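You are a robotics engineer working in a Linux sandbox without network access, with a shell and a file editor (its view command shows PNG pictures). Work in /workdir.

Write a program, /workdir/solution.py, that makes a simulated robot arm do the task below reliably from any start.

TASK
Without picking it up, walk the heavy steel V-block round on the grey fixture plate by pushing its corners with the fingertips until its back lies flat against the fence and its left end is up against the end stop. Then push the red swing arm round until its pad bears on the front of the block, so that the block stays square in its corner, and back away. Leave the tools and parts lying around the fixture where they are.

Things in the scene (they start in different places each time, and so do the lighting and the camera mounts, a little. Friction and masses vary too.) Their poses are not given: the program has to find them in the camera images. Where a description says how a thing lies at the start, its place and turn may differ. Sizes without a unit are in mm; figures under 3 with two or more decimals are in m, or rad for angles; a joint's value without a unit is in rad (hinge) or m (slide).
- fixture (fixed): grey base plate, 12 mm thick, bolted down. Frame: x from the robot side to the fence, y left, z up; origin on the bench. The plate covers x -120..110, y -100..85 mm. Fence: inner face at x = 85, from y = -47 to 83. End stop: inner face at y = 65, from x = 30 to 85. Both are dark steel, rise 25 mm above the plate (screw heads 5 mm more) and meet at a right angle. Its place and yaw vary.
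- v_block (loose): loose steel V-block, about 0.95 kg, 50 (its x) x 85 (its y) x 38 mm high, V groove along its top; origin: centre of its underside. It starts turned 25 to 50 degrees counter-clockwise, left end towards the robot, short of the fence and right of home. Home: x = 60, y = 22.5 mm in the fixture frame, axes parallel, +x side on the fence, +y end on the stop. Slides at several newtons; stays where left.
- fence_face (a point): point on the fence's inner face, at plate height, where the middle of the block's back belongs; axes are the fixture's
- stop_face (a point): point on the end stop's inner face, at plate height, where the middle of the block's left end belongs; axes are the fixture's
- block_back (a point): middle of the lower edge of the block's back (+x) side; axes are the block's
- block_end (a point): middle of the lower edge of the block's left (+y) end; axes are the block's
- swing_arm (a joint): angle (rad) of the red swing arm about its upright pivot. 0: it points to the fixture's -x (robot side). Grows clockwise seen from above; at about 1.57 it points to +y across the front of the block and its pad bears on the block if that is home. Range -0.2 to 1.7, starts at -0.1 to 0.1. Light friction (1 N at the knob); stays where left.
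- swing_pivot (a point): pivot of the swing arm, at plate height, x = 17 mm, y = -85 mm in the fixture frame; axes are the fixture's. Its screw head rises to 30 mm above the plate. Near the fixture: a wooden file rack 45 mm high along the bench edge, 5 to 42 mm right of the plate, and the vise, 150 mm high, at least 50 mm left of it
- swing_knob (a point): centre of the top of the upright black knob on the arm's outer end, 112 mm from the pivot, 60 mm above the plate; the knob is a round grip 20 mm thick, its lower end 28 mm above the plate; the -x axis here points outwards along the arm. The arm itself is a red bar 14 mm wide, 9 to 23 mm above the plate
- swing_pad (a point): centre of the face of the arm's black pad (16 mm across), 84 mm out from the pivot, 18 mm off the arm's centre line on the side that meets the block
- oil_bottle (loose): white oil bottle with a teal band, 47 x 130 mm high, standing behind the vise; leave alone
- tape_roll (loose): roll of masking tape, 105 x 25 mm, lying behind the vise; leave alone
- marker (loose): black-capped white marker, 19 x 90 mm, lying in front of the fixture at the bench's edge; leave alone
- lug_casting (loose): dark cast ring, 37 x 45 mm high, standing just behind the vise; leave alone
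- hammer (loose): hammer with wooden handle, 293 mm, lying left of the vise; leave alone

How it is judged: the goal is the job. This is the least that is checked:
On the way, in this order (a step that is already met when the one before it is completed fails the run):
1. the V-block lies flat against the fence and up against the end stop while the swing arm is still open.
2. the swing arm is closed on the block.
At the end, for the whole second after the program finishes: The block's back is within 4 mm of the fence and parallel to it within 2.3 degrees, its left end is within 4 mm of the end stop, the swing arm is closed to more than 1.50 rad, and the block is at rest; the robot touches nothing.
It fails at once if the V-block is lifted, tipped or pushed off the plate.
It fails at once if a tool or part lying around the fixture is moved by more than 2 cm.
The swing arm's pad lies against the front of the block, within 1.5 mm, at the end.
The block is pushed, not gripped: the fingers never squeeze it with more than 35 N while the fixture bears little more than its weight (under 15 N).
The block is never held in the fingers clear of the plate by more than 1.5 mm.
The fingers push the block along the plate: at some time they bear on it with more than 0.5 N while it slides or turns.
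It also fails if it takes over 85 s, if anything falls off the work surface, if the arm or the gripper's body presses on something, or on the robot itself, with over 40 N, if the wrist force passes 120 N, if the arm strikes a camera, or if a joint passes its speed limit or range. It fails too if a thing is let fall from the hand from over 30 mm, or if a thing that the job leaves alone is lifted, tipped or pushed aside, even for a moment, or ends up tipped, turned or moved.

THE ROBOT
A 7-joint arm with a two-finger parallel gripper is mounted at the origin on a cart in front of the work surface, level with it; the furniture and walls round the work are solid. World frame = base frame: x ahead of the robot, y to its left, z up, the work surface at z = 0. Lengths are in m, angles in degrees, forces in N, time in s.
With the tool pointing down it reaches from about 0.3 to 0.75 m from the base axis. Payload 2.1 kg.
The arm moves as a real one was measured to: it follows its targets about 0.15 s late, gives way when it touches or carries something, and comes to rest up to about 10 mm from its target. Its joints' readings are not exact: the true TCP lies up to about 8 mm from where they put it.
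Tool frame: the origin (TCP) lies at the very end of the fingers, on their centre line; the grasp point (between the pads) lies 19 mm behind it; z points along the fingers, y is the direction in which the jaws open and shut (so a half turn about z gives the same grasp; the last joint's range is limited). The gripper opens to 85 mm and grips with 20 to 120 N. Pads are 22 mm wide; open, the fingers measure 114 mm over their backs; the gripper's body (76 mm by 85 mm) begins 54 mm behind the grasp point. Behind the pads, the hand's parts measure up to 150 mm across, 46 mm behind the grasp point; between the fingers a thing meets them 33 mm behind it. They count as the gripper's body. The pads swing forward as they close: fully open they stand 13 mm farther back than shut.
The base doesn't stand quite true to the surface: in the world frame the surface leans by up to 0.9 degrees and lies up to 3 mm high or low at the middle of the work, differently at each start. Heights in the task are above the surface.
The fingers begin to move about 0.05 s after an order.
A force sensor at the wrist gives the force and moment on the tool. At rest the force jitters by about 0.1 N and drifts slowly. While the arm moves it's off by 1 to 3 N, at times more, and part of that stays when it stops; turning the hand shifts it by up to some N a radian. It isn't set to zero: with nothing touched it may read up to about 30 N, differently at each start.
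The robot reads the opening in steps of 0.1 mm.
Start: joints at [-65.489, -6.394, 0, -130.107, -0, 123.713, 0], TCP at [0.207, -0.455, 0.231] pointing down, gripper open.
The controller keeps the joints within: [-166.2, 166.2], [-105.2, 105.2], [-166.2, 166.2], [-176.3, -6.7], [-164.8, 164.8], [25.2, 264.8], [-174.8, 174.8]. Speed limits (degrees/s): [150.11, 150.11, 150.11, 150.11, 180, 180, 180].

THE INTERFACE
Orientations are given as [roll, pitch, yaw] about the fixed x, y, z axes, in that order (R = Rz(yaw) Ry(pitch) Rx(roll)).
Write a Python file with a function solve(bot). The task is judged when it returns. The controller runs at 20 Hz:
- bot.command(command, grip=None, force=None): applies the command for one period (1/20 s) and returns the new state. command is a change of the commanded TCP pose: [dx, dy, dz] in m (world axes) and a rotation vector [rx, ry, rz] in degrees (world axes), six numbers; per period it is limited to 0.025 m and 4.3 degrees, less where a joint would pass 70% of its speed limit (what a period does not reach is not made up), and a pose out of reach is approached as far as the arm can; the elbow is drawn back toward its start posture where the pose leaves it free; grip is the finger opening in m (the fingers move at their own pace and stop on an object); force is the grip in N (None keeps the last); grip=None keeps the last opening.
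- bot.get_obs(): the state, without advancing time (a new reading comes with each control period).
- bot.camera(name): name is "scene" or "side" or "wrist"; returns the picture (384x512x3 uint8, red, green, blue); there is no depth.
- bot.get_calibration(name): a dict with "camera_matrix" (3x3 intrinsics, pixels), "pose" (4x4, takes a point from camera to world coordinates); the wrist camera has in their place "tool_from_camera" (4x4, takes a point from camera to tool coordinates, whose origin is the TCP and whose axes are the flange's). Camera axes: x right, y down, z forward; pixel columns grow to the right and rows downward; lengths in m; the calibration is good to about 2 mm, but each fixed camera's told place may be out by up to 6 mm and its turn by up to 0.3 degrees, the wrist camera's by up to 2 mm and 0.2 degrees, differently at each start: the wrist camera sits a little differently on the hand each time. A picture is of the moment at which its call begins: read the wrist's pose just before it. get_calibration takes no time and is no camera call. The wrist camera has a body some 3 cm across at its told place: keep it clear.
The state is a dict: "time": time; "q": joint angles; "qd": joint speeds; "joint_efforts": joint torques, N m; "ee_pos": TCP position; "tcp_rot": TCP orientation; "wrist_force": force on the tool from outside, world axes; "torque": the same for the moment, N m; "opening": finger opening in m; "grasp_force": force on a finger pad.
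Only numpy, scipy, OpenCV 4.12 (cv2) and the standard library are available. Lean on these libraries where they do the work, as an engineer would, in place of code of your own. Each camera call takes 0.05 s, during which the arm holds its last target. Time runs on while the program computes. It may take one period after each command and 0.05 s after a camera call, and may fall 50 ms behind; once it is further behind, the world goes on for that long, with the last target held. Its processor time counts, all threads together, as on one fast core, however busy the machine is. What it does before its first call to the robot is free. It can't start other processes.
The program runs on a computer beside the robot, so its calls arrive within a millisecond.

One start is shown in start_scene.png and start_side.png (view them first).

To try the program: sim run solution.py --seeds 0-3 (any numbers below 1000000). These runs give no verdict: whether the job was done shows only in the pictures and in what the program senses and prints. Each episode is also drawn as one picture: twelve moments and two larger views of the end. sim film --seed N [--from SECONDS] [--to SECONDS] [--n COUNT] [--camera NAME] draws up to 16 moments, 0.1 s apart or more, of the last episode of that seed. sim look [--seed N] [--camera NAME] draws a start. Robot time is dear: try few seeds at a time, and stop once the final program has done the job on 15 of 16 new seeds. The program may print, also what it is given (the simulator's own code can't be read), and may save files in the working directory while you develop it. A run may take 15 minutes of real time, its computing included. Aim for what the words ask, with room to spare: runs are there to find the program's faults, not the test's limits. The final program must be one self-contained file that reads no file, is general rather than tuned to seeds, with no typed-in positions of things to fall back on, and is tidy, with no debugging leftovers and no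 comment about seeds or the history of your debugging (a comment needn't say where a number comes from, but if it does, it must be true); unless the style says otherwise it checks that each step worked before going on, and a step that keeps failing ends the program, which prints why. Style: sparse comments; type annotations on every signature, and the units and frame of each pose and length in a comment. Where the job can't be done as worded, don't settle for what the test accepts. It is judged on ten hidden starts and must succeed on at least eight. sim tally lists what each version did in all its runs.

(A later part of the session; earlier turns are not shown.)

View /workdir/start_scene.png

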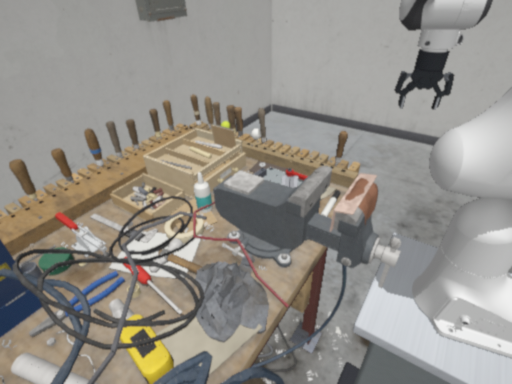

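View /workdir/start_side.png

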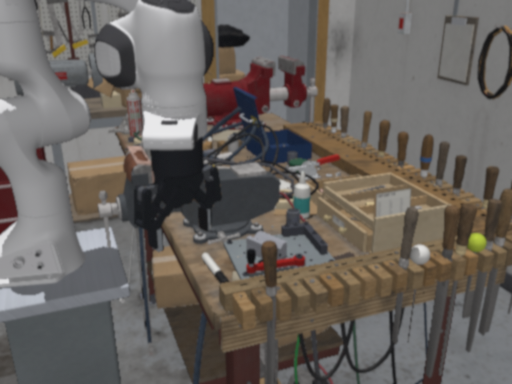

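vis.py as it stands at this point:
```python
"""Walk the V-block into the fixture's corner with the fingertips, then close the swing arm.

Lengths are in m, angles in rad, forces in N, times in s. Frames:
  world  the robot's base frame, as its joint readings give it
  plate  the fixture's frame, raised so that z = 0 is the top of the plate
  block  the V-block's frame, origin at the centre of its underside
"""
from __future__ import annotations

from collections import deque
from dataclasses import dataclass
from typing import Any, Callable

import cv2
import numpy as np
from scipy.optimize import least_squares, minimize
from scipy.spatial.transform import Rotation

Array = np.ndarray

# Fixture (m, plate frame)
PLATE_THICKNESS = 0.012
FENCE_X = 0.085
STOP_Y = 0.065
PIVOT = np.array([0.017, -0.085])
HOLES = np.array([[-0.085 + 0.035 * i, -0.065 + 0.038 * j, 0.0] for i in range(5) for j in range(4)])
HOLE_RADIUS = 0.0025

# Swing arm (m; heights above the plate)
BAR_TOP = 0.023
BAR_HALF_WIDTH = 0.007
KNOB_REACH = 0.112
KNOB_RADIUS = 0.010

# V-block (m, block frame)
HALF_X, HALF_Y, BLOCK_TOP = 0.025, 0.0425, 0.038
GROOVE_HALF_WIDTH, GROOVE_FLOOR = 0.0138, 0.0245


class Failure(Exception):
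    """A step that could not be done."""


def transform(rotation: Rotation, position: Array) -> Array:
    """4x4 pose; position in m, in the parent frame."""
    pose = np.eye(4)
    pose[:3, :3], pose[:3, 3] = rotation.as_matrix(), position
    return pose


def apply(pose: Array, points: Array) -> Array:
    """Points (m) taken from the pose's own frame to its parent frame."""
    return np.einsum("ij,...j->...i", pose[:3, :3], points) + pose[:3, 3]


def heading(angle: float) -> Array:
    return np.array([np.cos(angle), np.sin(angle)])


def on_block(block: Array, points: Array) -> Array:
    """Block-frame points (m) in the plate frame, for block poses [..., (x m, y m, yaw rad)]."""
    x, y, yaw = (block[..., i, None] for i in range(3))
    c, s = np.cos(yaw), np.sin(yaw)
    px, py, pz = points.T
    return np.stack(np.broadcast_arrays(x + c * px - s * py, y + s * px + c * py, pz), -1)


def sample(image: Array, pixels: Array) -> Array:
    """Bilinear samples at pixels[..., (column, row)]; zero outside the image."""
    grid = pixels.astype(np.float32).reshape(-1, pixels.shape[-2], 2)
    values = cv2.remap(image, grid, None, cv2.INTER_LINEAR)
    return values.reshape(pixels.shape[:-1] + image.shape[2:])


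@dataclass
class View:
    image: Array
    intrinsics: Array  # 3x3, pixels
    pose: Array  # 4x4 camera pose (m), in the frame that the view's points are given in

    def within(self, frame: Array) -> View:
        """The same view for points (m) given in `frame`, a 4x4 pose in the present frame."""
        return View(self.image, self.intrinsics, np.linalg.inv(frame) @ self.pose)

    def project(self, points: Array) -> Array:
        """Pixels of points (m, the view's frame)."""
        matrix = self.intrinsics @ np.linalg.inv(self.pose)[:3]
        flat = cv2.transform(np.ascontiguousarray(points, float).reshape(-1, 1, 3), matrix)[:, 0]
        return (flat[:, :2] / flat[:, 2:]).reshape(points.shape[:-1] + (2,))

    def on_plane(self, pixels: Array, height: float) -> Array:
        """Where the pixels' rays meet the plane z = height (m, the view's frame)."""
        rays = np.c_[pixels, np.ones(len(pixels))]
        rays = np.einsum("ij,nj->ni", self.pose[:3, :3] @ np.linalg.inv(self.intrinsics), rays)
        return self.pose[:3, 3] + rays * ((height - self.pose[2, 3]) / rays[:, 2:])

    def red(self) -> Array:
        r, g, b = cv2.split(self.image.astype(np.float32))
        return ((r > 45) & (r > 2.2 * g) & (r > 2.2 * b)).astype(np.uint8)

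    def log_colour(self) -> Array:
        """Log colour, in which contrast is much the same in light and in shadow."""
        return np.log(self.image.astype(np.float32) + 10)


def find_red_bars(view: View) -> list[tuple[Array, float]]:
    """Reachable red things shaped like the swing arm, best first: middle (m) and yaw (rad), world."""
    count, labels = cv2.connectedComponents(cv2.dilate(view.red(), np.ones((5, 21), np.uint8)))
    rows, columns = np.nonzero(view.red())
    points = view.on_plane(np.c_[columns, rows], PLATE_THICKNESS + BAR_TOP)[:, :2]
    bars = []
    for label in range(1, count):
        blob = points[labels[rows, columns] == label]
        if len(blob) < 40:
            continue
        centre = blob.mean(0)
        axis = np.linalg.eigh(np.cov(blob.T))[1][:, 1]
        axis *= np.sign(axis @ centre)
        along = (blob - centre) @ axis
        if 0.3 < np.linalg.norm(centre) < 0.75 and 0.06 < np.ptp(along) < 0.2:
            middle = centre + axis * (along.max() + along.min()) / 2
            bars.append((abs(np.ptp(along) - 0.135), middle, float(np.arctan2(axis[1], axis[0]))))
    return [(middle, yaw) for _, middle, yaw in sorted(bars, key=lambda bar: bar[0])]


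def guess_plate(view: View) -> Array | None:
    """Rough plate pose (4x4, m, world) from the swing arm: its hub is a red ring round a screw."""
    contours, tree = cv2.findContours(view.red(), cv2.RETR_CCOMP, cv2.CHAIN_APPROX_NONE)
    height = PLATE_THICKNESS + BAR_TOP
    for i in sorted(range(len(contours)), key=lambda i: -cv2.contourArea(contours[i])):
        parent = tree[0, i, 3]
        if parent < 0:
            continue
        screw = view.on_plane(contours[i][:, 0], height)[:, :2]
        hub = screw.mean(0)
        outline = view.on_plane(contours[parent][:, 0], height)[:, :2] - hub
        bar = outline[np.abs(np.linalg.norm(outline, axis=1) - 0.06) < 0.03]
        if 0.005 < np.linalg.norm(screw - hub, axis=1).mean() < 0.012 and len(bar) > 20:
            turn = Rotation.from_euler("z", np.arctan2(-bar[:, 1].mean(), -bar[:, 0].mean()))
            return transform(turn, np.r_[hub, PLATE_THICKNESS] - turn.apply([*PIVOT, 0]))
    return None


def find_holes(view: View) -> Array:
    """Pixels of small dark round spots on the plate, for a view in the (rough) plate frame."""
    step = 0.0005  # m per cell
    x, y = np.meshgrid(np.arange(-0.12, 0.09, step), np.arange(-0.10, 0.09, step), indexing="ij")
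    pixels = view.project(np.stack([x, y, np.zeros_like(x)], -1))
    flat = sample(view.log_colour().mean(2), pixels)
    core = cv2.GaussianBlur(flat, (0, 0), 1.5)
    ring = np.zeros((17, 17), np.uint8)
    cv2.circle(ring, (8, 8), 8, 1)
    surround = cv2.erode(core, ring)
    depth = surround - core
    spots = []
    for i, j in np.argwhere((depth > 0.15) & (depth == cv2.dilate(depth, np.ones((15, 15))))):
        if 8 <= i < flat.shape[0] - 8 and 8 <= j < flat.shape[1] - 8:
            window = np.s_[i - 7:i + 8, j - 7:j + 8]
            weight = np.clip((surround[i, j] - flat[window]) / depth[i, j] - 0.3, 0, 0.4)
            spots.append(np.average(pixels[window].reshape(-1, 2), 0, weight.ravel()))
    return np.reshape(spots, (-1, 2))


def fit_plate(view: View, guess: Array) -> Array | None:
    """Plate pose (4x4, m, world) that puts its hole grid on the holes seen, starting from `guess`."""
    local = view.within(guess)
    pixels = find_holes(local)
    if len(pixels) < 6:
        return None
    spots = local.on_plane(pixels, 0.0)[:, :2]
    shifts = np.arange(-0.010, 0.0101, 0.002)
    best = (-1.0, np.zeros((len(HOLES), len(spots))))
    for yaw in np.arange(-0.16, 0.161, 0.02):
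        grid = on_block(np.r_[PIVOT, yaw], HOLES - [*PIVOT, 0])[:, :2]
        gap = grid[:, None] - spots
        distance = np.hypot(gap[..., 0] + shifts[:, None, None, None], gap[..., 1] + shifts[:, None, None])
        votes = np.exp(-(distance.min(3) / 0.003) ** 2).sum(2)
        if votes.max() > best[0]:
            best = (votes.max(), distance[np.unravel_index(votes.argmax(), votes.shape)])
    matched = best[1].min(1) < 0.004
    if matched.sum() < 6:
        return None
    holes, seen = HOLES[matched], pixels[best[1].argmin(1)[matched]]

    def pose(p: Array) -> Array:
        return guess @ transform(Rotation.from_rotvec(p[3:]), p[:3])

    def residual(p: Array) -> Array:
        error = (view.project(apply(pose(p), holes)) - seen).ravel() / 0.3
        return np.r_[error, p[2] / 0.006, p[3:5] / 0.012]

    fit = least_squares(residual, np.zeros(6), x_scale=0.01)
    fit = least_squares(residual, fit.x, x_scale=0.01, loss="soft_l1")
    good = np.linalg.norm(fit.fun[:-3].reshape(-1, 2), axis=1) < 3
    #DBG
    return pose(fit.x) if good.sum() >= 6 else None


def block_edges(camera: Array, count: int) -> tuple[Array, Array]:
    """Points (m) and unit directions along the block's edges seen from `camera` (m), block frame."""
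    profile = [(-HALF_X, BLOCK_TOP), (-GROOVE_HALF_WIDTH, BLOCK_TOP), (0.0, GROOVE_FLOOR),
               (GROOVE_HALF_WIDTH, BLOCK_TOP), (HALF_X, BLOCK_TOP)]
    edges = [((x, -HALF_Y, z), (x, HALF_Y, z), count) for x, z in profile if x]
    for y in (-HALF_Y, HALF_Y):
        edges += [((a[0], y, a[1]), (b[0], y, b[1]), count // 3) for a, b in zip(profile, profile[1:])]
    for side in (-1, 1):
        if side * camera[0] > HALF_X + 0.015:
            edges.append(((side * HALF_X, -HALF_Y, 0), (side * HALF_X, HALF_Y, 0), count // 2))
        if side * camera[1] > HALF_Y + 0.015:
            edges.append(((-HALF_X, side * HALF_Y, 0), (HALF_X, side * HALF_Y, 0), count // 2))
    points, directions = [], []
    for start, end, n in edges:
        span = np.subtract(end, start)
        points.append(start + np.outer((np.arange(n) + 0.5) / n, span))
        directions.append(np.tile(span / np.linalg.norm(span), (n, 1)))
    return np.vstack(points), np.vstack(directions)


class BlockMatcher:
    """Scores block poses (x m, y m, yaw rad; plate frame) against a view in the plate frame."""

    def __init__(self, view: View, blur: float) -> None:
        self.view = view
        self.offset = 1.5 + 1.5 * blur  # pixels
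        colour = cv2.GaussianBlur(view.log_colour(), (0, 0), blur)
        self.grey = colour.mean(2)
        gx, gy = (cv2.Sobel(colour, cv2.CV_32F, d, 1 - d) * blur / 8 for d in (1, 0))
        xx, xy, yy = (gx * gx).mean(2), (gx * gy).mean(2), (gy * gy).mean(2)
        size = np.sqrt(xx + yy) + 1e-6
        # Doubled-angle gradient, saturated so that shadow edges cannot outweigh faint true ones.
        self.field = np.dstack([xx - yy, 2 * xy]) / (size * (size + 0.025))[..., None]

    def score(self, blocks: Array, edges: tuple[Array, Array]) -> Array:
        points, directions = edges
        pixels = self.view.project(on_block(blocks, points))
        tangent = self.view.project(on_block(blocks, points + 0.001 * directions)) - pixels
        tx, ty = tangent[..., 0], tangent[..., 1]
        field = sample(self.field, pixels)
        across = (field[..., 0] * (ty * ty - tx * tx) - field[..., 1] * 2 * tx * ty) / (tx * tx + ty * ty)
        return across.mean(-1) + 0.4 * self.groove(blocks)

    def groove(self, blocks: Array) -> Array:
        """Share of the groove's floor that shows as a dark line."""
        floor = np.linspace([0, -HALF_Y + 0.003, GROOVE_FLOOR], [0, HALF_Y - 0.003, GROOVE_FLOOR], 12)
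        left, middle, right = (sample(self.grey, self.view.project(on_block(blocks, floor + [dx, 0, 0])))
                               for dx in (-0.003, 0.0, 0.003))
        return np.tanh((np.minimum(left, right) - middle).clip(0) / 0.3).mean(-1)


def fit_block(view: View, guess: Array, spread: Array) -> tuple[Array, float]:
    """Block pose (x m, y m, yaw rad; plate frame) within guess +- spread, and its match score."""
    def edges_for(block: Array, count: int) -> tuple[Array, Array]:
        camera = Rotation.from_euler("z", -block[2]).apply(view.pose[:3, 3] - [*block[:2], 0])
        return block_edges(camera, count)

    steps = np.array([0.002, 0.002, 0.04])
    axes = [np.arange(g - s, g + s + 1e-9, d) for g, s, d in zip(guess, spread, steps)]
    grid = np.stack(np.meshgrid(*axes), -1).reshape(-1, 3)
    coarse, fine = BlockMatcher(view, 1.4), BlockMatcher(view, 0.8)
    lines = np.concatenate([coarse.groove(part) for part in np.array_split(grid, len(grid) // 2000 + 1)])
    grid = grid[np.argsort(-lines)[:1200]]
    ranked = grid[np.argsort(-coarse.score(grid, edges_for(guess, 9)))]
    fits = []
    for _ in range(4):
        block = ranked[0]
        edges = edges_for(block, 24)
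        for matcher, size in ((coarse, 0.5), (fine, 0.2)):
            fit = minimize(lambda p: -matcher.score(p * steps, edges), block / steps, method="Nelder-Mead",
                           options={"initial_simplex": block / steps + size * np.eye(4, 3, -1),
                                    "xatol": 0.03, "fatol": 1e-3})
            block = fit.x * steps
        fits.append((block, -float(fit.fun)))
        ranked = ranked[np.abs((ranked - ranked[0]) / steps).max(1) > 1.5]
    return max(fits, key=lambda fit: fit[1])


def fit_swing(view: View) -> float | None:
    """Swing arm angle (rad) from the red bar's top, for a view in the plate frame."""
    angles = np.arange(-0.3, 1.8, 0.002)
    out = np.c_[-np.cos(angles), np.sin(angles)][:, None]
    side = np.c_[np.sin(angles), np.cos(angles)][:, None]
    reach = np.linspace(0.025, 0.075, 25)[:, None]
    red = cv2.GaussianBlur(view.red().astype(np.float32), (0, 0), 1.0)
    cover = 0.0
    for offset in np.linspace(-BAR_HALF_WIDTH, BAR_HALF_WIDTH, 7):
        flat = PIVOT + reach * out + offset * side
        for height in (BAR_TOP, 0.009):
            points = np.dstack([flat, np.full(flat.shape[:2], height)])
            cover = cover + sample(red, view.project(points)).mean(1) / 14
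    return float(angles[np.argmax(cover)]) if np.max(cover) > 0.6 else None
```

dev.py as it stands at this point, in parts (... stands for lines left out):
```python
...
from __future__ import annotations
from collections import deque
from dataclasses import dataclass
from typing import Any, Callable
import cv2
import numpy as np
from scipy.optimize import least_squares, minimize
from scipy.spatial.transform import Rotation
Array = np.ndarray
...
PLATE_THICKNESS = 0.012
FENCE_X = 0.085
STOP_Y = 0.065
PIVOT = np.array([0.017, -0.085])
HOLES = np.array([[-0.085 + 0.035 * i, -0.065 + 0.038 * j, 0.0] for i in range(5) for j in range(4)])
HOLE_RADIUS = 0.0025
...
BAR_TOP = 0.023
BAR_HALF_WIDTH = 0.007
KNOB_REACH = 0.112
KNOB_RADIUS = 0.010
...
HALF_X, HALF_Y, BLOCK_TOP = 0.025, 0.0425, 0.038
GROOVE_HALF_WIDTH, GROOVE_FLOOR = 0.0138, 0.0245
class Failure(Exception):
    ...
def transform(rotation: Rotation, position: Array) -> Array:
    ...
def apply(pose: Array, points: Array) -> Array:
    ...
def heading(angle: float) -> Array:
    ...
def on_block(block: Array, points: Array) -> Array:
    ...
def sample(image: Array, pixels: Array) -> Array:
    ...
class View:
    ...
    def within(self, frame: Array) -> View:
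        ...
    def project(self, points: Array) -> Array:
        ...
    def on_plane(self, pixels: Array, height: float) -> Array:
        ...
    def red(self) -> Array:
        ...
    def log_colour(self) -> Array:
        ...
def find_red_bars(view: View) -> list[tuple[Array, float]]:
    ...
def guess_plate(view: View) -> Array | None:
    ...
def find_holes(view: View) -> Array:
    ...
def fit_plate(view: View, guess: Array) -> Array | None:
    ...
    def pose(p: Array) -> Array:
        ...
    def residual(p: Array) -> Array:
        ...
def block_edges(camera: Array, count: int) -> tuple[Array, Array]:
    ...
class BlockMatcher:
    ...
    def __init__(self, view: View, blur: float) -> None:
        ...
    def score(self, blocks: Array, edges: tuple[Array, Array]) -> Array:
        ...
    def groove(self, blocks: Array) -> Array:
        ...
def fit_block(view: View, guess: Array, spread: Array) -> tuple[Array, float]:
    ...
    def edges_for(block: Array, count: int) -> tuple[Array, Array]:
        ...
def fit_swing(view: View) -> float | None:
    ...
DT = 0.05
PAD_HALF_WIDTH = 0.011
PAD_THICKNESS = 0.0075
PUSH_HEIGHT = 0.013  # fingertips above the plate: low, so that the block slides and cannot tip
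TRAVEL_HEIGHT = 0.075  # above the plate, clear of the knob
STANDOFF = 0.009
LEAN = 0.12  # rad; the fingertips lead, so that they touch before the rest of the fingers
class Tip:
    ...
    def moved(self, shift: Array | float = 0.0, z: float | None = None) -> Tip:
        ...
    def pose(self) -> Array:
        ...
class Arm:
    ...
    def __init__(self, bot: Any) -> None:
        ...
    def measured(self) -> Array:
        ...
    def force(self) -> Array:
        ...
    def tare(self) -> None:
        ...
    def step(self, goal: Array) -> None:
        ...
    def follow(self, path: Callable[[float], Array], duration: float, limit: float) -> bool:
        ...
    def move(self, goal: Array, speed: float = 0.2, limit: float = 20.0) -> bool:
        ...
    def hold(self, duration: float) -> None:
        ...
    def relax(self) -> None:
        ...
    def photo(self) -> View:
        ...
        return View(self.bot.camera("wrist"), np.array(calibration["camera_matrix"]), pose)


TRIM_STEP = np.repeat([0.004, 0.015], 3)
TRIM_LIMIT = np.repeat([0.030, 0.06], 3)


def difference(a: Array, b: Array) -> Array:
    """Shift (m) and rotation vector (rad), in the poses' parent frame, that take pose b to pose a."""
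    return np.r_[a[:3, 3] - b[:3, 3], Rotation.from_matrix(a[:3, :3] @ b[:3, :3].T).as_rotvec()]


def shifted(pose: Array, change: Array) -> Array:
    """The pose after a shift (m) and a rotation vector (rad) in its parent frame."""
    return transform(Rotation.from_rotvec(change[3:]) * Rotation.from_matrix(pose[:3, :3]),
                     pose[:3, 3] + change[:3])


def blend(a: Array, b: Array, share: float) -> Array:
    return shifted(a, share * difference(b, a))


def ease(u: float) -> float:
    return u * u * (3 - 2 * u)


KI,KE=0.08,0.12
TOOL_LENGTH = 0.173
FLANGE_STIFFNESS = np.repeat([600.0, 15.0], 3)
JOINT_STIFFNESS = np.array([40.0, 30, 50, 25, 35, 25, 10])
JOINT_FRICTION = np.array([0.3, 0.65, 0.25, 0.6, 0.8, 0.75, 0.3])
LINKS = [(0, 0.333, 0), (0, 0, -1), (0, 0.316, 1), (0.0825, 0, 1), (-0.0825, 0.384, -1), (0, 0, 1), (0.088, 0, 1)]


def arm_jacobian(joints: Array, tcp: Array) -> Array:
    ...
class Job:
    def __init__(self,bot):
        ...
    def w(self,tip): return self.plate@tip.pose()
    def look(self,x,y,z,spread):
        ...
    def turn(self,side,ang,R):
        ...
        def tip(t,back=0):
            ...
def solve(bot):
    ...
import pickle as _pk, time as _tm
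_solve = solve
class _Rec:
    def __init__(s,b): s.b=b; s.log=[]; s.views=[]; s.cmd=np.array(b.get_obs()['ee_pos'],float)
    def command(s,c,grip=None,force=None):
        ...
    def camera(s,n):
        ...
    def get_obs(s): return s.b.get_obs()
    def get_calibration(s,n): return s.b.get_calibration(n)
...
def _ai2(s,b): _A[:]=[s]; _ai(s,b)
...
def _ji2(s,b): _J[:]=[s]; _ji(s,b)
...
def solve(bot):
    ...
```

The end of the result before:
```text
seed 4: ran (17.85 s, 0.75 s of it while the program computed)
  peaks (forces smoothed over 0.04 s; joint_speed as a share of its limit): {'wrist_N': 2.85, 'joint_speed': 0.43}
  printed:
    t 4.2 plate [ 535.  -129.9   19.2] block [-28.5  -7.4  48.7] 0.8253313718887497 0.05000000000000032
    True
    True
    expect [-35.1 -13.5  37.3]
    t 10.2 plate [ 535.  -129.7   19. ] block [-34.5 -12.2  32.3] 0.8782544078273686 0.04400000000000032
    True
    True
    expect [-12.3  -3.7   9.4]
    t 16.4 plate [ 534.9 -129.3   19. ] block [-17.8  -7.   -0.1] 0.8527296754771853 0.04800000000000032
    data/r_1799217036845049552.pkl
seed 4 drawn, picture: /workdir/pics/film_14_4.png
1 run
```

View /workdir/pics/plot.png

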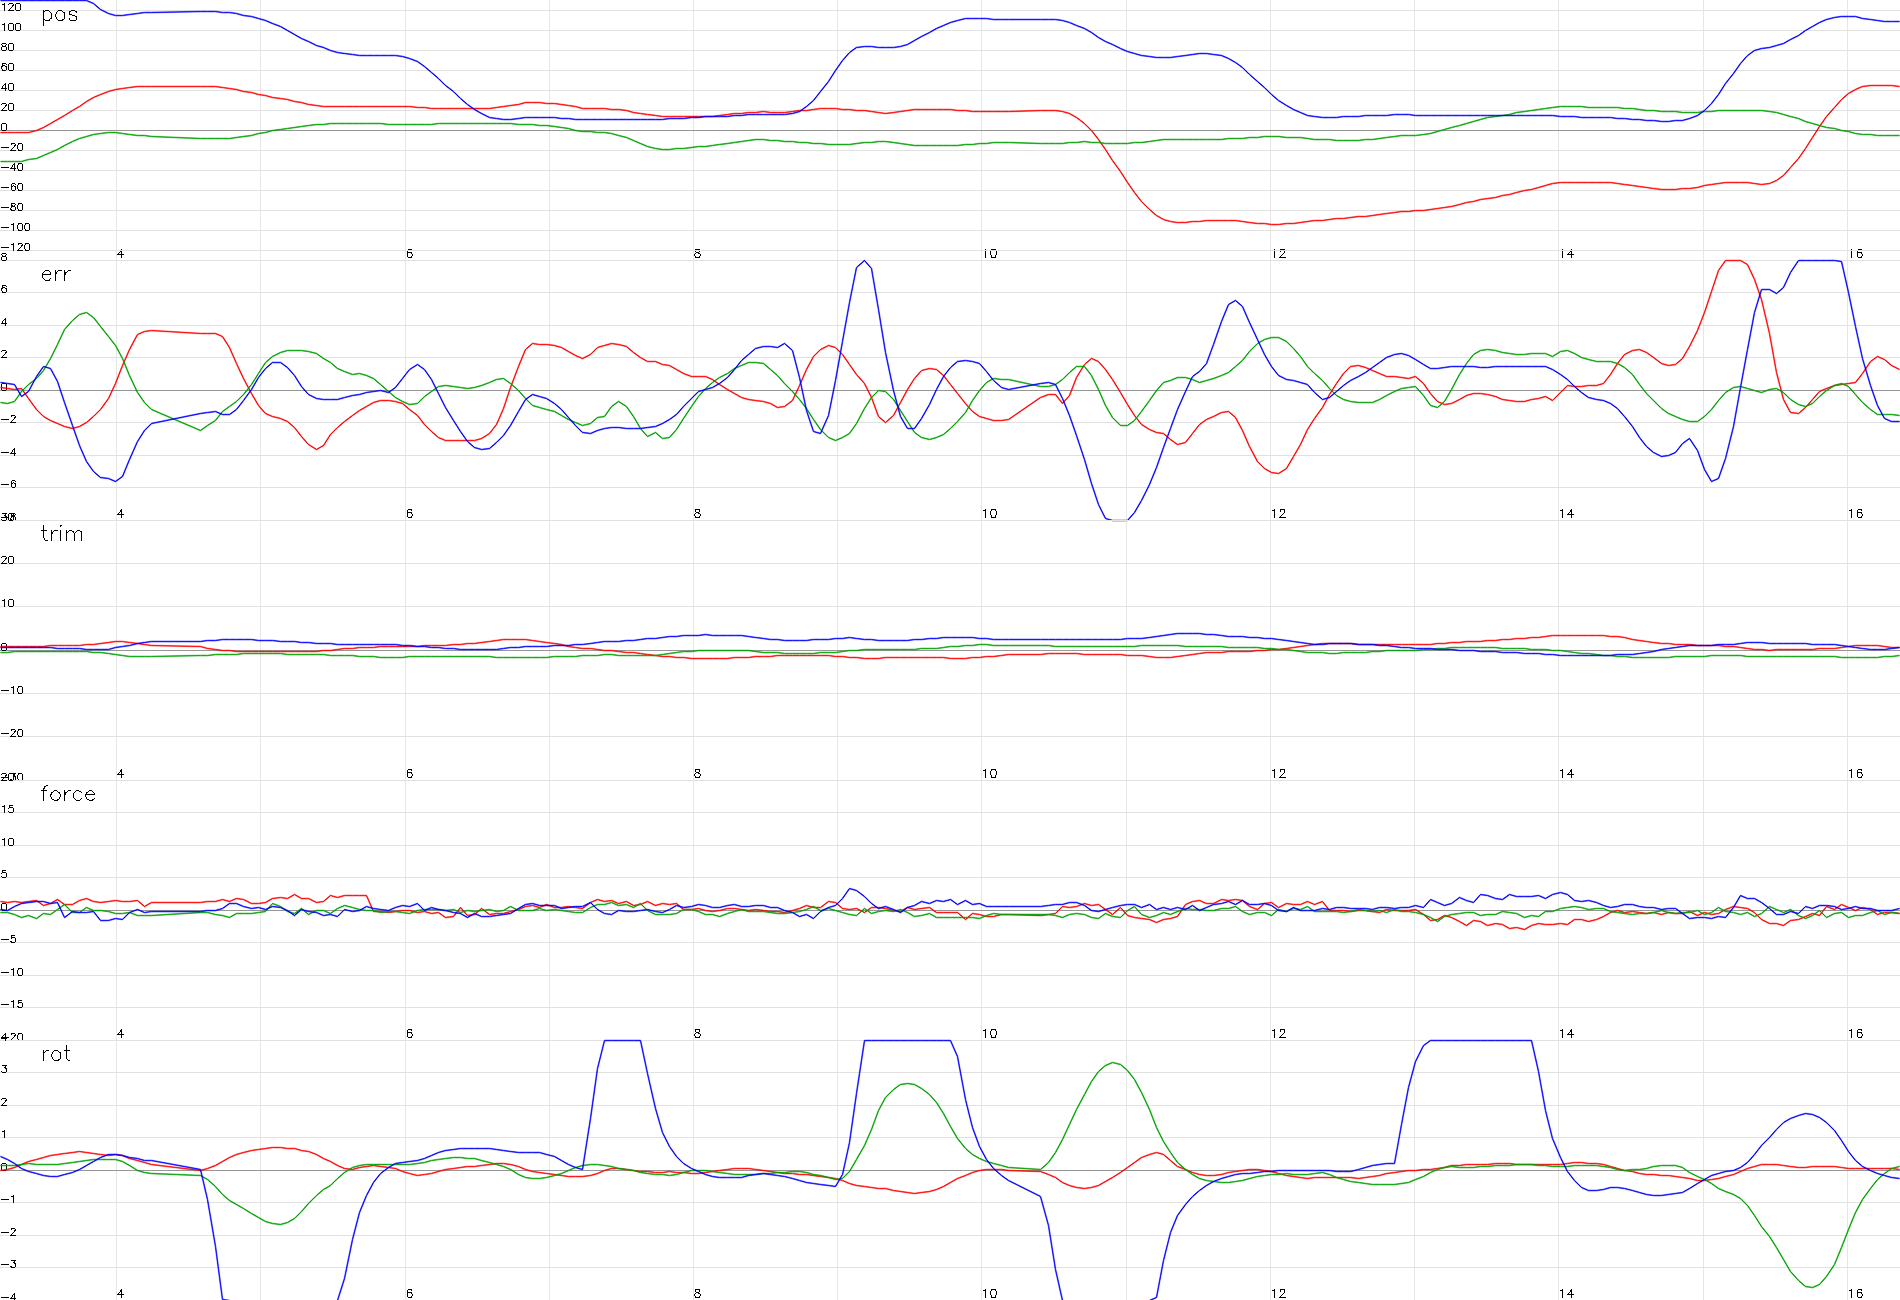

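```bash
cd /workdir; python3 - <<'E'
v=open('vis.py').read()
v=v.replace("    #DBG\n","").replace("HOLE_RADIUS = 0.0025\n","")
v=v.replace("GROOVE_HALF_WIDTH, GROOVE_FLOOR = 0.0138, 0.0245\n",'''GROOVE_HALF_WIDTH, GROOVE_FLOOR = 0.014, 0.025
TURN_RADIUS = 0.030  # pushed at a corner, it turns about a point this far beyond its centre
HOME = np.array([FENCE_X - HALF_X, STOP_Y - HALF_Y])  # plate frame

# Fingers (m; heights above the plate)
PAD_HALF_WIDTH = 0.011
PUSH_HEIGHT = 0.013  # low, so that the block slides rather than tips
KNOB_HEIGHT = 0.043  # on the knob, and above the file rack
TRAVEL_HEIGHT = 0.085
LOOK_HEIGHT = 0.14
STANDOFF = 0.012
LEAN = 0.14  # rad; the tips lead, so that they touch before the rest of the fingers
PUSH_SPEED = 0.025  # m/s

# Forces (N)
LANDING_FORCE = 7.0
SEAT_FORCE = 11.0
CLAMP_FORCE = 6.0
COLLISION_FORCE = 22.0

# Acceptance
GAP_TOLERANCE = 0.0012  # m
SQUARE_TOLERANCE = 0.017  # rad
CLOSED_ANGLE = 1.54  # rad

# Robot arm
DT = 0.05  # s
LINKS = [(0, 0.333, 0), (0, 0, -1), (0, 0.316, 1), (0.0825, 0, 1), (-0.0825, 0.384, -1),
         (0, 0, 1), (0.088, 0, 1)]  # modified DH: a (m), d (m), twist (quarter turns)
TOOL_LENGTH = 0.173  # m, flange to TCP
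FLANGE_STIFFNESS = np.repeat([600.0, 15.0], 3)  # N/m and N m/rad, world
JOINT_STIFFNESS = np.array([40.0, 30, 50, 25, 35, 25, 10])  # N m/rad
JOINT_FRICTION = np.array([0.3, 0.65, 0.25, 0.6, 0.8, 0.75, 0.3])  # N m
ERROR_LIMIT = np.repeat([0.004, 0.015], 3)  # m and rad, world
TRIM_LIMIT = np.repeat([0.025, 0.06], 3)  # m and rad, world
STEP_LIMIT = np.repeat([0.014, 0.07], 3)  # m and rad per period, world
''')
v=v.replace('''loss="soft_l1")''','''loss="cauchy")''')
a=v.index("    red = cv2.GaussianBlur(view.red()")
v=v[:a]+'''    red = cv2.GaussianBlur(view.red().astype(np.float32), (0, 0), 1.0)
    layers = np.dstack([red, np.ones_like(red)])
    total = np.zeros((len(angles), 2))
    for offset in np.linspace(-BAR_HALF_WIDTH, BAR_HALF_WIDTH, 7):
        flat = PIVOT + reach * out + offset * side
        for height in (BAR_BOTTOM, BAR_TOP):
            points = np.dstack([flat, np.full(flat.shape[:2], height)])
            total += sample(layers, view.project(points)).mean(1) / 14
    in_picture = total[:, 1]
    cover = total[:, 0] / np.maximum(in_picture, 0.4)
    best = cover > cover.max() - 0.02
    return float(angles[best].mean()) if cover.max() > 0.6 else None
'''
v=v.replace("BAR_TOP = 0.023","BAR_BOTTOM, BAR_TOP = 0.009, 0.023").replace("from the red bar's top,","from the red bar,")
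v=v.replace('''def heading(angle: float) -> Array:
''','''def difference(a: Array, b: Array) -> Array:
    """Shift (m) and rotation vector (rad), in the poses' parent frame, that take pose b to pose a."""
    return np.r_[a[:3, 3] - b[:3, 3], Rotation.from_matrix(a[:3, :3] @ b[:3, :3].T).as_rotvec()]


def shifted(pose: Array, change: Array) -> Array:
    """The pose after a shift (m) and a rotation vector (rad) in its parent frame."""
    rotation = Rotation.from_rotvec(change[3:]) * Rotation.from_matrix(pose[:3, :3])
    return transform(rotation, pose[:3, 3] + change[:3])


def blend(a: Array, b: Array, share: float) -> Array:
    """The pose `share` of the way from a to b (4x4, m, same parent frame)."""
    return shifted(a, share * difference(b, a))


def ease(share: float) -> float:
    return share * share * (3 - 2 * share)


def heading(angle: float) -> Array:
''')
v+='''

def arm_jacobian(joints: Array, point: Array) -> Array:
    """Motion (m, rad; world) of the hand at `point` (m, world) per rad of each joint."""
    frame, origins, axes = np.eye(4), [], []
    for (a, d, twist), angle in zip(LINKS, joints):
        c, s, level = np.cos(angle), np.sin(angle), 1 - abs(twist)
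        frame = frame @ [[c, -s, 0, a], [s * level, c * level, -twist, -twist * d],
                         [s * twist, c * twist, level, level * d], [0, 0, 0, 1]]
        origins.append(frame[:3, 3])
        axes.append(frame[:3, 2])
    return np.c_[np.cross(axes, point - np.array(origins)), axes].T


class Arm:
    """Follows TCP poses (4x4, m, world), making up for joint friction and for giving way."""

    def __init__(self, bot: Any) -> None:
        self.bot = bot
        self.state = bot.get_obs()
        self.goal = self.sent = self.measured()
        self.past = deque([self.goal] * 5, maxlen=5)
        self.trim = np.zeros(6)  # m and rad, world
        self.sense = np.zeros(7)  # -1..1, the way each joint is being turned
        self.forces = deque([np.array(self.state["wrist_force"])], maxlen=3)
        self.bias = self.forces[0]
        self.opening = 0.0  # m

    def measured(self) -> Array:
        """TCP pose (4x4, m, world)."""
        return transform(Rotation.from_euler("xyz", self.state["tcp_rot"], degrees=True), self.state["ee_pos"])

    def tare(self) -> None:
        self.bias = np.mean(self.forces, 0)

    def friction_lead(self, motion: Array) -> Array:
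        """Target offset that overcomes the joints' friction against `motion` (both m and rad, world)."""
        joints = np.radians(self.state["q"])
        jacobian = arm_jacobian(joints, self.state["ee_pos"])
        inverse = np.linalg.pinv(jacobian)
        elbow_return = (np.eye(7) - inverse @ jacobian)[2] * np.clip(-0.086 * joints[2], -0.008, 0.008)
        self.sense = np.clip(self.sense + np.clip((inverse @ motion + elbow_return) / 0.001, -1, 1), -1, 1)
        flange = arm_jacobian(joints, apply(self.measured(), np.array([0, 0, -TOOL_LENGTH])))
        stiffness = flange.T @ np.diag(FLANGE_STIFFNESS) @ flange + np.diag(JOINT_STIFFNESS)
        return jacobian @ np.linalg.solve(stiffness, JOINT_FRICTION * self.sense)

    def step(self, goal: Array) -> None:
        """One control period towards `goal` (4x4, m, world)."""
        motion = difference(goal, self.goal)
        self.goal = goal
        self.past.append(goal)
        due = blend(self.past[1], self.past[0], 0.3)  # the arm runs three to four periods late
        speed = np.linalg.norm(difference(goal, self.past[0]) * np.repeat([1, 0.1], 3)) / (4 * DT)
        error = np.clip(difference(due, self.measured()), -ERROR_LIMIT, ERROR_LIMIT) / (1 + (speed / 0.08) ** 2)
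        self.trim = np.clip(self.trim + 0.08 * error, -TRIM_LIMIT, TRIM_LIMIT)
        target = shifted(goal, self.trim + self.friction_lead(motion + 0.12 * error))
        change = np.clip(difference(target, self.sent), -STEP_LIMIT, STEP_LIMIT)
        self.sent = shifted(self.sent, change)
        self.state = self.bot.command(np.r_[change[:3], np.degrees(change[3:])], grip=self.opening, force=20)
        self.forces.append(np.array(self.state["wrist_force"]))

    def follow(self, path: Callable[[float], Array], duration: float, limit: float) -> bool:
        """Follow path(0..1) (4x4, m, world) for `duration` s; False if stopped by `limit` N."""
        count = max(2, round(duration / DT))
        for i in range(count):
            self.step(path((i + 1) / count))
            if np.linalg.norm(np.mean(self.forces, 0) - self.bias) > limit:
                return False
        return True

    def move(self, goal: Array, speed: float, limit: float) -> bool:
        """Eased straight move to `goal` (4x4, m, world) at `speed` m/s; False if stopped by `limit` N."""
        start = self.goal
        change = difference(goal, start)
        duration = 0.25 + max(np.linalg.norm(change[:3]) / speed, np.linalg.norm(change[3:]) / 0.9)
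        return self.follow(lambda share: blend(start, goal, ease(share)), duration, limit)

    def hold(self, duration: float, limit: float = np.inf) -> bool:
        return self.follow(lambda share: self.goal, duration, limit)

    def photo(self) -> View:
        """Wrist picture, posed in the world frame."""
        calibration = self.bot.get_calibration("wrist")
        self.state = self.bot.get_obs()
        pose = self.measured() @ calibration["tool_from_camera"]
        return View(self.bot.camera("wrist"), np.array(calibration["camera_matrix"]), pose)


@dataclass(frozen=True)
class Tip:
    """Fingertip target in the plate frame."""
    xy: Array  # m
    z: float  # m
    yaw: float  # rad, of the tool's x axis; the jaws open across it
    lean: float = 0.0  # rad, positive when the tips lead along the tool's x axis
    opening: float = 0.0  # m

    def moved(self, shift: Array) -> Tip:
        """The target after a level shift (m, plate frame)."""
        return replace(self, xy=self.xy + shift)

    def pose(self) -> Array:
        """TCP pose (4x4, m, plate frame), allowing for the pads swinging back as they open."""
        rotation = Rotation.from_euler("xyz", [np.pi, -self.lean, self.yaw])
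        setback = 0.013 * (self.opening / 0.085) ** 2
        return transform(rotation, np.r_[self.xy, self.z] + rotation.apply([0, 0, setback]))


def turned(block: Array, corner: Array, angle: float) -> Array:
    """Block pose (x m, y m, yaw rad; plate frame) once a push at `corner` has turned it by `angle`."""
    arm = np.sign(corner[1]) * TURN_RADIUS
    yaw = block[2] + angle
    return np.r_[block[:2] + arm * (heading(yaw + np.pi / 2) - heading(block[2] + np.pi / 2)), yaw]


def gaps(block: Array) -> Array:
    """Distance (m, plate frame) of the block's back from the fence and of its left end from the stop."""
    return HOME - block[:2]


def on_fence(block: Array, slack: float = 1.0) -> bool:
    return abs(gaps(block)[0]) < slack * GAP_TOLERANCE and abs(block[2]) < slack * SQUARE_TOLERANCE


def at_home(block: Array, slack: float = 1.0) -> bool:
    return on_fence(block, slack) and abs(gaps(block)[1]) < slack * GAP_TOLERANCE


class Job:
    def __init__(self, bot: Any) -> None:
        self.bot = bot
        self.arm = Arm(bot)
        self.plate = np.eye(4)  # m, world
        self.block = np.zeros(3)  # x m, y m, yaw rad; plate frame
        self.swing = 0.0  # rad

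    def world(self, tip: Tip) -> Array:
        """TCP pose (4x4, m, world) for a fingertip target."""
        return self.plate @ tip.pose()

    def travel(self, pose: Array, speed: float = 0.14) -> None:
        """Free move to `pose` (4x4, m, world) at `speed` m/s."""
        if not self.arm.move(pose, speed, COLLISION_FORCE):
            self.arm.move(self.arm.past[0], speed, np.inf)
            raise Failure("the hand met something on a free move")

    def report(self, step: str) -> None:
        fence, stop = gaps(self.block) * 1000
        print(f"{self.arm.state['time']:4.1f} s  {step}: {fence:.1f} mm to the fence, {stop:.1f} mm to the stop, "
              f"turned {np.degrees(self.block[2]):.1f} deg, swing arm {self.swing:.2f} rad")

    def find_fixture(self) -> None:
        """Spot the red arm from a fixed camera, then measure the fixture from above it."""
        for name in ("side", "scene"):
            calibration = self.bot.get_calibration(name)
            view = View(self.bot.camera(name), np.array(calibration["camera_matrix"]), np.array(calibration["pose"]))
            for middle, yaw in find_red_bars(view)[:2]:
                for ahead, left in ((0.04, 0.05), (0.07, 0.02), (0.02, 0.0)):  # m from the bar's middle
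                    above = middle + ahead * heading(yaw) + left * heading(yaw + np.pi / 2)
                    self.travel(Tip(above, 0.23, yaw).pose(), 0.2)
                    self.arm.hold(0.4)
                    view = self.arm.photo()
                    guess = guess_plate(view)
                    # The block may lie anywhere on the plate that the arm, fence and stop leave free.
                    if guess is not None and self.measure(view, guess, np.array([-0.01, -0.005, 0.65]),
                                                          np.array([0.06, 0.04, 0.32])):
                        return
        raise Failure("the fixture and the block could not be found")

    def measure(self, view: View, plate: Array, block: Array, spread: Array) -> bool:
        """Update from a view, given guesses of plate (4x4, m, world) and block (m, m, rad; plate frame)."""
        fitted = fit_plate(view, plate)
        if fitted is None:
            return False
        local = view.within(fitted)
        block, score = fit_block(local, block, spread)
        swing = fit_swing(local)
        if score < 0.5 or swing is None:
            return False
        self.plate, self.block, self.swing = fitted, block, swing
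        return True

    def look(self, step: str) -> None:
        """Measure plate, block and swing arm from above, searching round the block's expected pose."""
        self.arm.opening = 0.0
        x = min(self.block[0] + 0.06, 0.06)
        for shift, spread in (((0, 0, 0), 0.02), ((-0.01, -0.03, 0.03), 0.05), ((0, 0.03, 0.05), 0.05)):  # m
            self.travel(self.world(Tip(np.array([x + shift[0], shift[1]]), LOOK_HEIGHT + shift[2], 0.0)))
            self.arm.hold(0.4)
            if self.measure(self.arm.photo(), self.plate, self.block, np.array([spread, spread, 14 * spread])):
                self.report(step)
                return
        raise Failure(f"lost sight of the block or the fixture ({step})")

    def land(self, tip: Tip) -> bool:
        """Lower the fingers to `tip`; if they come down on something, raise them and return False."""
        above = self.world(replace(tip, z=TRAVEL_HEIGHT))
        self.arm.opening = tip.opening
        self.travel(above)
        self.arm.hold(0.25)
        self.arm.tare()
        if self.arm.move(self.world(tip), 0.07, LANDING_FORCE) and self.arm.hold(0.25, LANDING_FORCE):
            self.arm.tare()
            return True
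        print("the fingers came down on something")
        self.arm.move(above, 0.1, np.inf)
        return False

    def withdraw(self, tip: Tip, direction: Array, trim: Array) -> None:
        """Back off against the push `direction` (plate frame), restoring the unloaded trim, then rise."""
        tcp = apply(np.linalg.inv(self.plate), self.arm.state["ee_pos"])[:2]
        clear = tip.moved(tcp - tip.pose()[:2, 3] - STANDOFF * direction)
        self.arm.goal = shifted(self.arm.goal, self.arm.trim - trim)
        self.arm.trim = trim
        self.arm.move(self.world(clear), 0.05, np.inf)
        self.arm.hold(0.15)
        self.travel(self.world(replace(clear.moved(-0.004 * direction), z=TRAVEL_HEIGHT)), 0.1)

    def press(self, tip: Tip, stroke: Array, force: float) -> None:
        """Push on from `tip` along `stroke` (m, plate frame) until `force` N is met."""
        length = np.linalg.norm(stroke)
        self.arm.follow(lambda share: self.world(tip.moved(share * stroke)), length / PUSH_SPEED, force)

    def turn_block(self) -> None:
        """Push one corner so that the block turns towards square."""
        block = self.block
        angle = -np.clip(block[2] / np.ceil(abs(block[2]) / 0.6), -0.6, 0.6)
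        corner = np.array([-HALF_X - PAD_HALF_WIDTH, -np.sign(angle) * 0.031, 0.0])  # m, block frame
        # Front pushes walk the block left; use the opposite corner if that would take it near the stop.
        behind = on_block(block, -corner[None])[0]
        if turned(block, corner, -block[2])[1] > 0.006 and angle < 0 and behind[0] < FENCE_X - 0.035:
            corner, angle = -corner, -block[2] / 2
        side = -np.sign(corner[0])

        def tip_at(share: float) -> Tip:
            pose = turned(block, corner, share * angle)
            return Tip(on_block(pose, corner[None])[0, :2], PUSH_HEIGHT, pose[2] + 0.08 * np.sign(angle), side * LEAN)

        if not self.land(tip_at(0).moved(-STANDOFF * side * heading(block[2]))):
            return
        trim = self.arm.trim
        self.arm.move(self.world(tip_at(0)), 0.035, SEAT_FORCE)
        duration = np.linalg.norm(tip_at(1).xy - tip_at(0).xy) / PUSH_SPEED
        if self.arm.follow(lambda share: self.world(tip_at(share)), duration, SEAT_FORCE):
            self.arm.hold(0.3, SEAT_FORCE)
        self.block = turned(block, corner, angle)
        self.withdraw(tip_at(1), side * heading(self.block[2]), trim)

    def push_to_fence(self) -> None:
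        """Push both front corners, one with each finger, until the back lies on the fence."""
        x, y, yaw = self.block
        opening = 0.05
        distance = max(gaps(self.block)[0], 0.0)
        # Steer for the middle of the fence, well clear of the stop.
        direction = heading(np.clip((0.005 - y) / (distance + 1e-6), -0.15, 0.15) if distance > 0.01 else 0.0)
        front = x - HALF_X - PAD_HALF_WIDTH - 0.033 * abs(np.sin(yaw)) - STANDOFF
        tip = Tip(np.array([front, min(y - HALF_X * np.sin(yaw), HOME[1] - 0.004)]), PUSH_HEIGHT, 0.0, LEAN, opening)
        if not self.land(tip):
            return
        trim = self.arm.trim
        self.press(tip, (distance + STANDOFF + 0.045) * direction, SEAT_FORCE)
        self.block = np.array([HOME[0], y + distance * direction[1], 0.0])
        self.withdraw(tip, heading(0.0), trim)

    def push_to_stop(self) -> None:
        """Slide the block along the fence by its right end."""
        x, y, _ = self.block
        start = np.array([x - 0.005, y - HALF_Y - PAD_HALF_WIDTH - STANDOFF])
        # Turned this way the hand carries its camera over the block rather than over the file handles.
        tip = Tip(start, PUSH_HEIGHT, -np.pi / 2, -LEAN, 0.01)
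        if not self.land(tip):
            return
        trim = self.arm.trim
        self.press(tip, (gaps(self.block)[1] + STANDOFF + 0.045) * heading(np.pi / 2 - 0.06), SEAT_FORCE)
        self.block = np.r_[HOME, 0.0]
        self.withdraw(tip, heading(np.pi / 2), trim)

    def push_swing_arm(self) -> None:
        """Push the knob round its arc, then on until the pad bears on the block."""
        def tip_at(angle: float) -> Tip:
            knob = PIVOT + KNOB_REACH * heading(np.pi - angle)
            yaw = np.pi / 2 - angle
            return Tip(knob - (KNOB_RADIUS + PAD_HALF_WIDTH) * heading(yaw), KNOB_HEIGHT, yaw, 0.0, 0.008)

        start = self.swing - STANDOFF / KNOB_REACH
        end = max(start, 1.48)
        if not self.land(tip_at(start)):
            return
        trim = self.arm.trim
        duration = 0.3 + (end - start) * KNOB_REACH / 0.04
        if self.arm.follow(lambda share: self.world(tip_at(start + ease(share) * (end - start))), duration, SEAT_FORCE):
            self.arm.hold(0.2)
            self.arm.tare()
            self.press(tip_at(end), 0.04 * heading(0.0), CLAMP_FORCE)
            self.withdraw(tip_at(end), heading(0.0), trim)
        else:
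            reached = np.pi / 2 - np.arctan2(*(self.plate[:3, :3].T @ self.arm.measured()[:3, 0])[1::-1])
            self.withdraw(tip_at(reached), heading(np.pi / 2 - reached), trim)

    def seat_block(self) -> None:
        for _ in range(9):
            if at_home(self.block):
                return
            if self.arm.state["time"] > 60:
                break
            if abs(self.block[2]) > 0.16:
                self.turn_block()
                self.look("after turning")
            elif not on_fence(self.block, 1.0 if gaps(self.block)[1] < 0.003 else 2.0):
                self.push_to_fence()
                self.look("after pushing to the fence")
            else:
                self.push_to_stop()
                self.look("after pushing to the stop")
        if not at_home(self.block, 1.7):
            raise Failure("the block would not go into its corner")

    def close_swing_arm(self) -> None:
        for _ in range(3):
            self.push_swing_arm()
            self.look("after closing")
            if not at_home(self.block, 1.7):
                raise Failure("the block left its corner as the swing arm closed")
            if self.swing > CLOSED_ANGLE:
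                return
            if self.arm.state["time"] > 74:
                break
        raise Failure("the swing arm would not close")


def solve(bot: Any) -> None:
    cv2.setNumThreads(1)
    job = Job(bot)
    try:
        job.find_fixture()
        job.look("at the start")
        job.seat_block()
        job.close_swing_arm()
        print("done")
    except Failure as failure:
        print(f"stopped: {failure}")
'''
v=v.replace("from dataclasses import dataclass","from dataclasses import dataclass, replace")
open('solution.py','w').write(v)
E
cat solution.py rec.py > dev.py; sim run dev.py --seeds 3; python3 plot.py
```

View /workdir/pics/plot.png

```text
seed 3: ran (55.67 s, 2.22 s of it while the program computed)
  peaks (forces smoothed over 0.04 s; joint_speed as a share of its limit): {'wrist_N': 15.44, 'joint_speed': 0.46}
  printed:
     4.5 s  at the start: 73.2 mm to the fence, 20.1 mm to the stop, turned 43.1 deg, swing arm 0.04 rad
    12.4 s  after turning: 82.8 mm to the fence, 25.1 mm to the stop, turned 17.8 deg, swing arm 0.04 rad
    20.4 s  after turning: 75.4 mm to the fence, 23.1 mm to the stop, turned -0.1 deg, swing arm 0.05 rad
    31.1 s  after pushing to the fence: 0.4 mm to the fence, 17.2 mm to the stop, turned 0.0 deg, swing arm 0.04 rad
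    41.6 s  after pushing to the stop: 0.5 mm to the fence, 1.1 mm to the stop, turned -0.1 deg, swing arm 0.04 rad
    54.1 s  after closing: 0.1 mm to the fence, 1.2 mm to the stop, turned -0.4 deg, swing arm 1.58 rad
    done
    data/r_1799217363593450212.pkl
seed 3 drawn, picture: /workdir/pics/film_15_3.png
1 run
```

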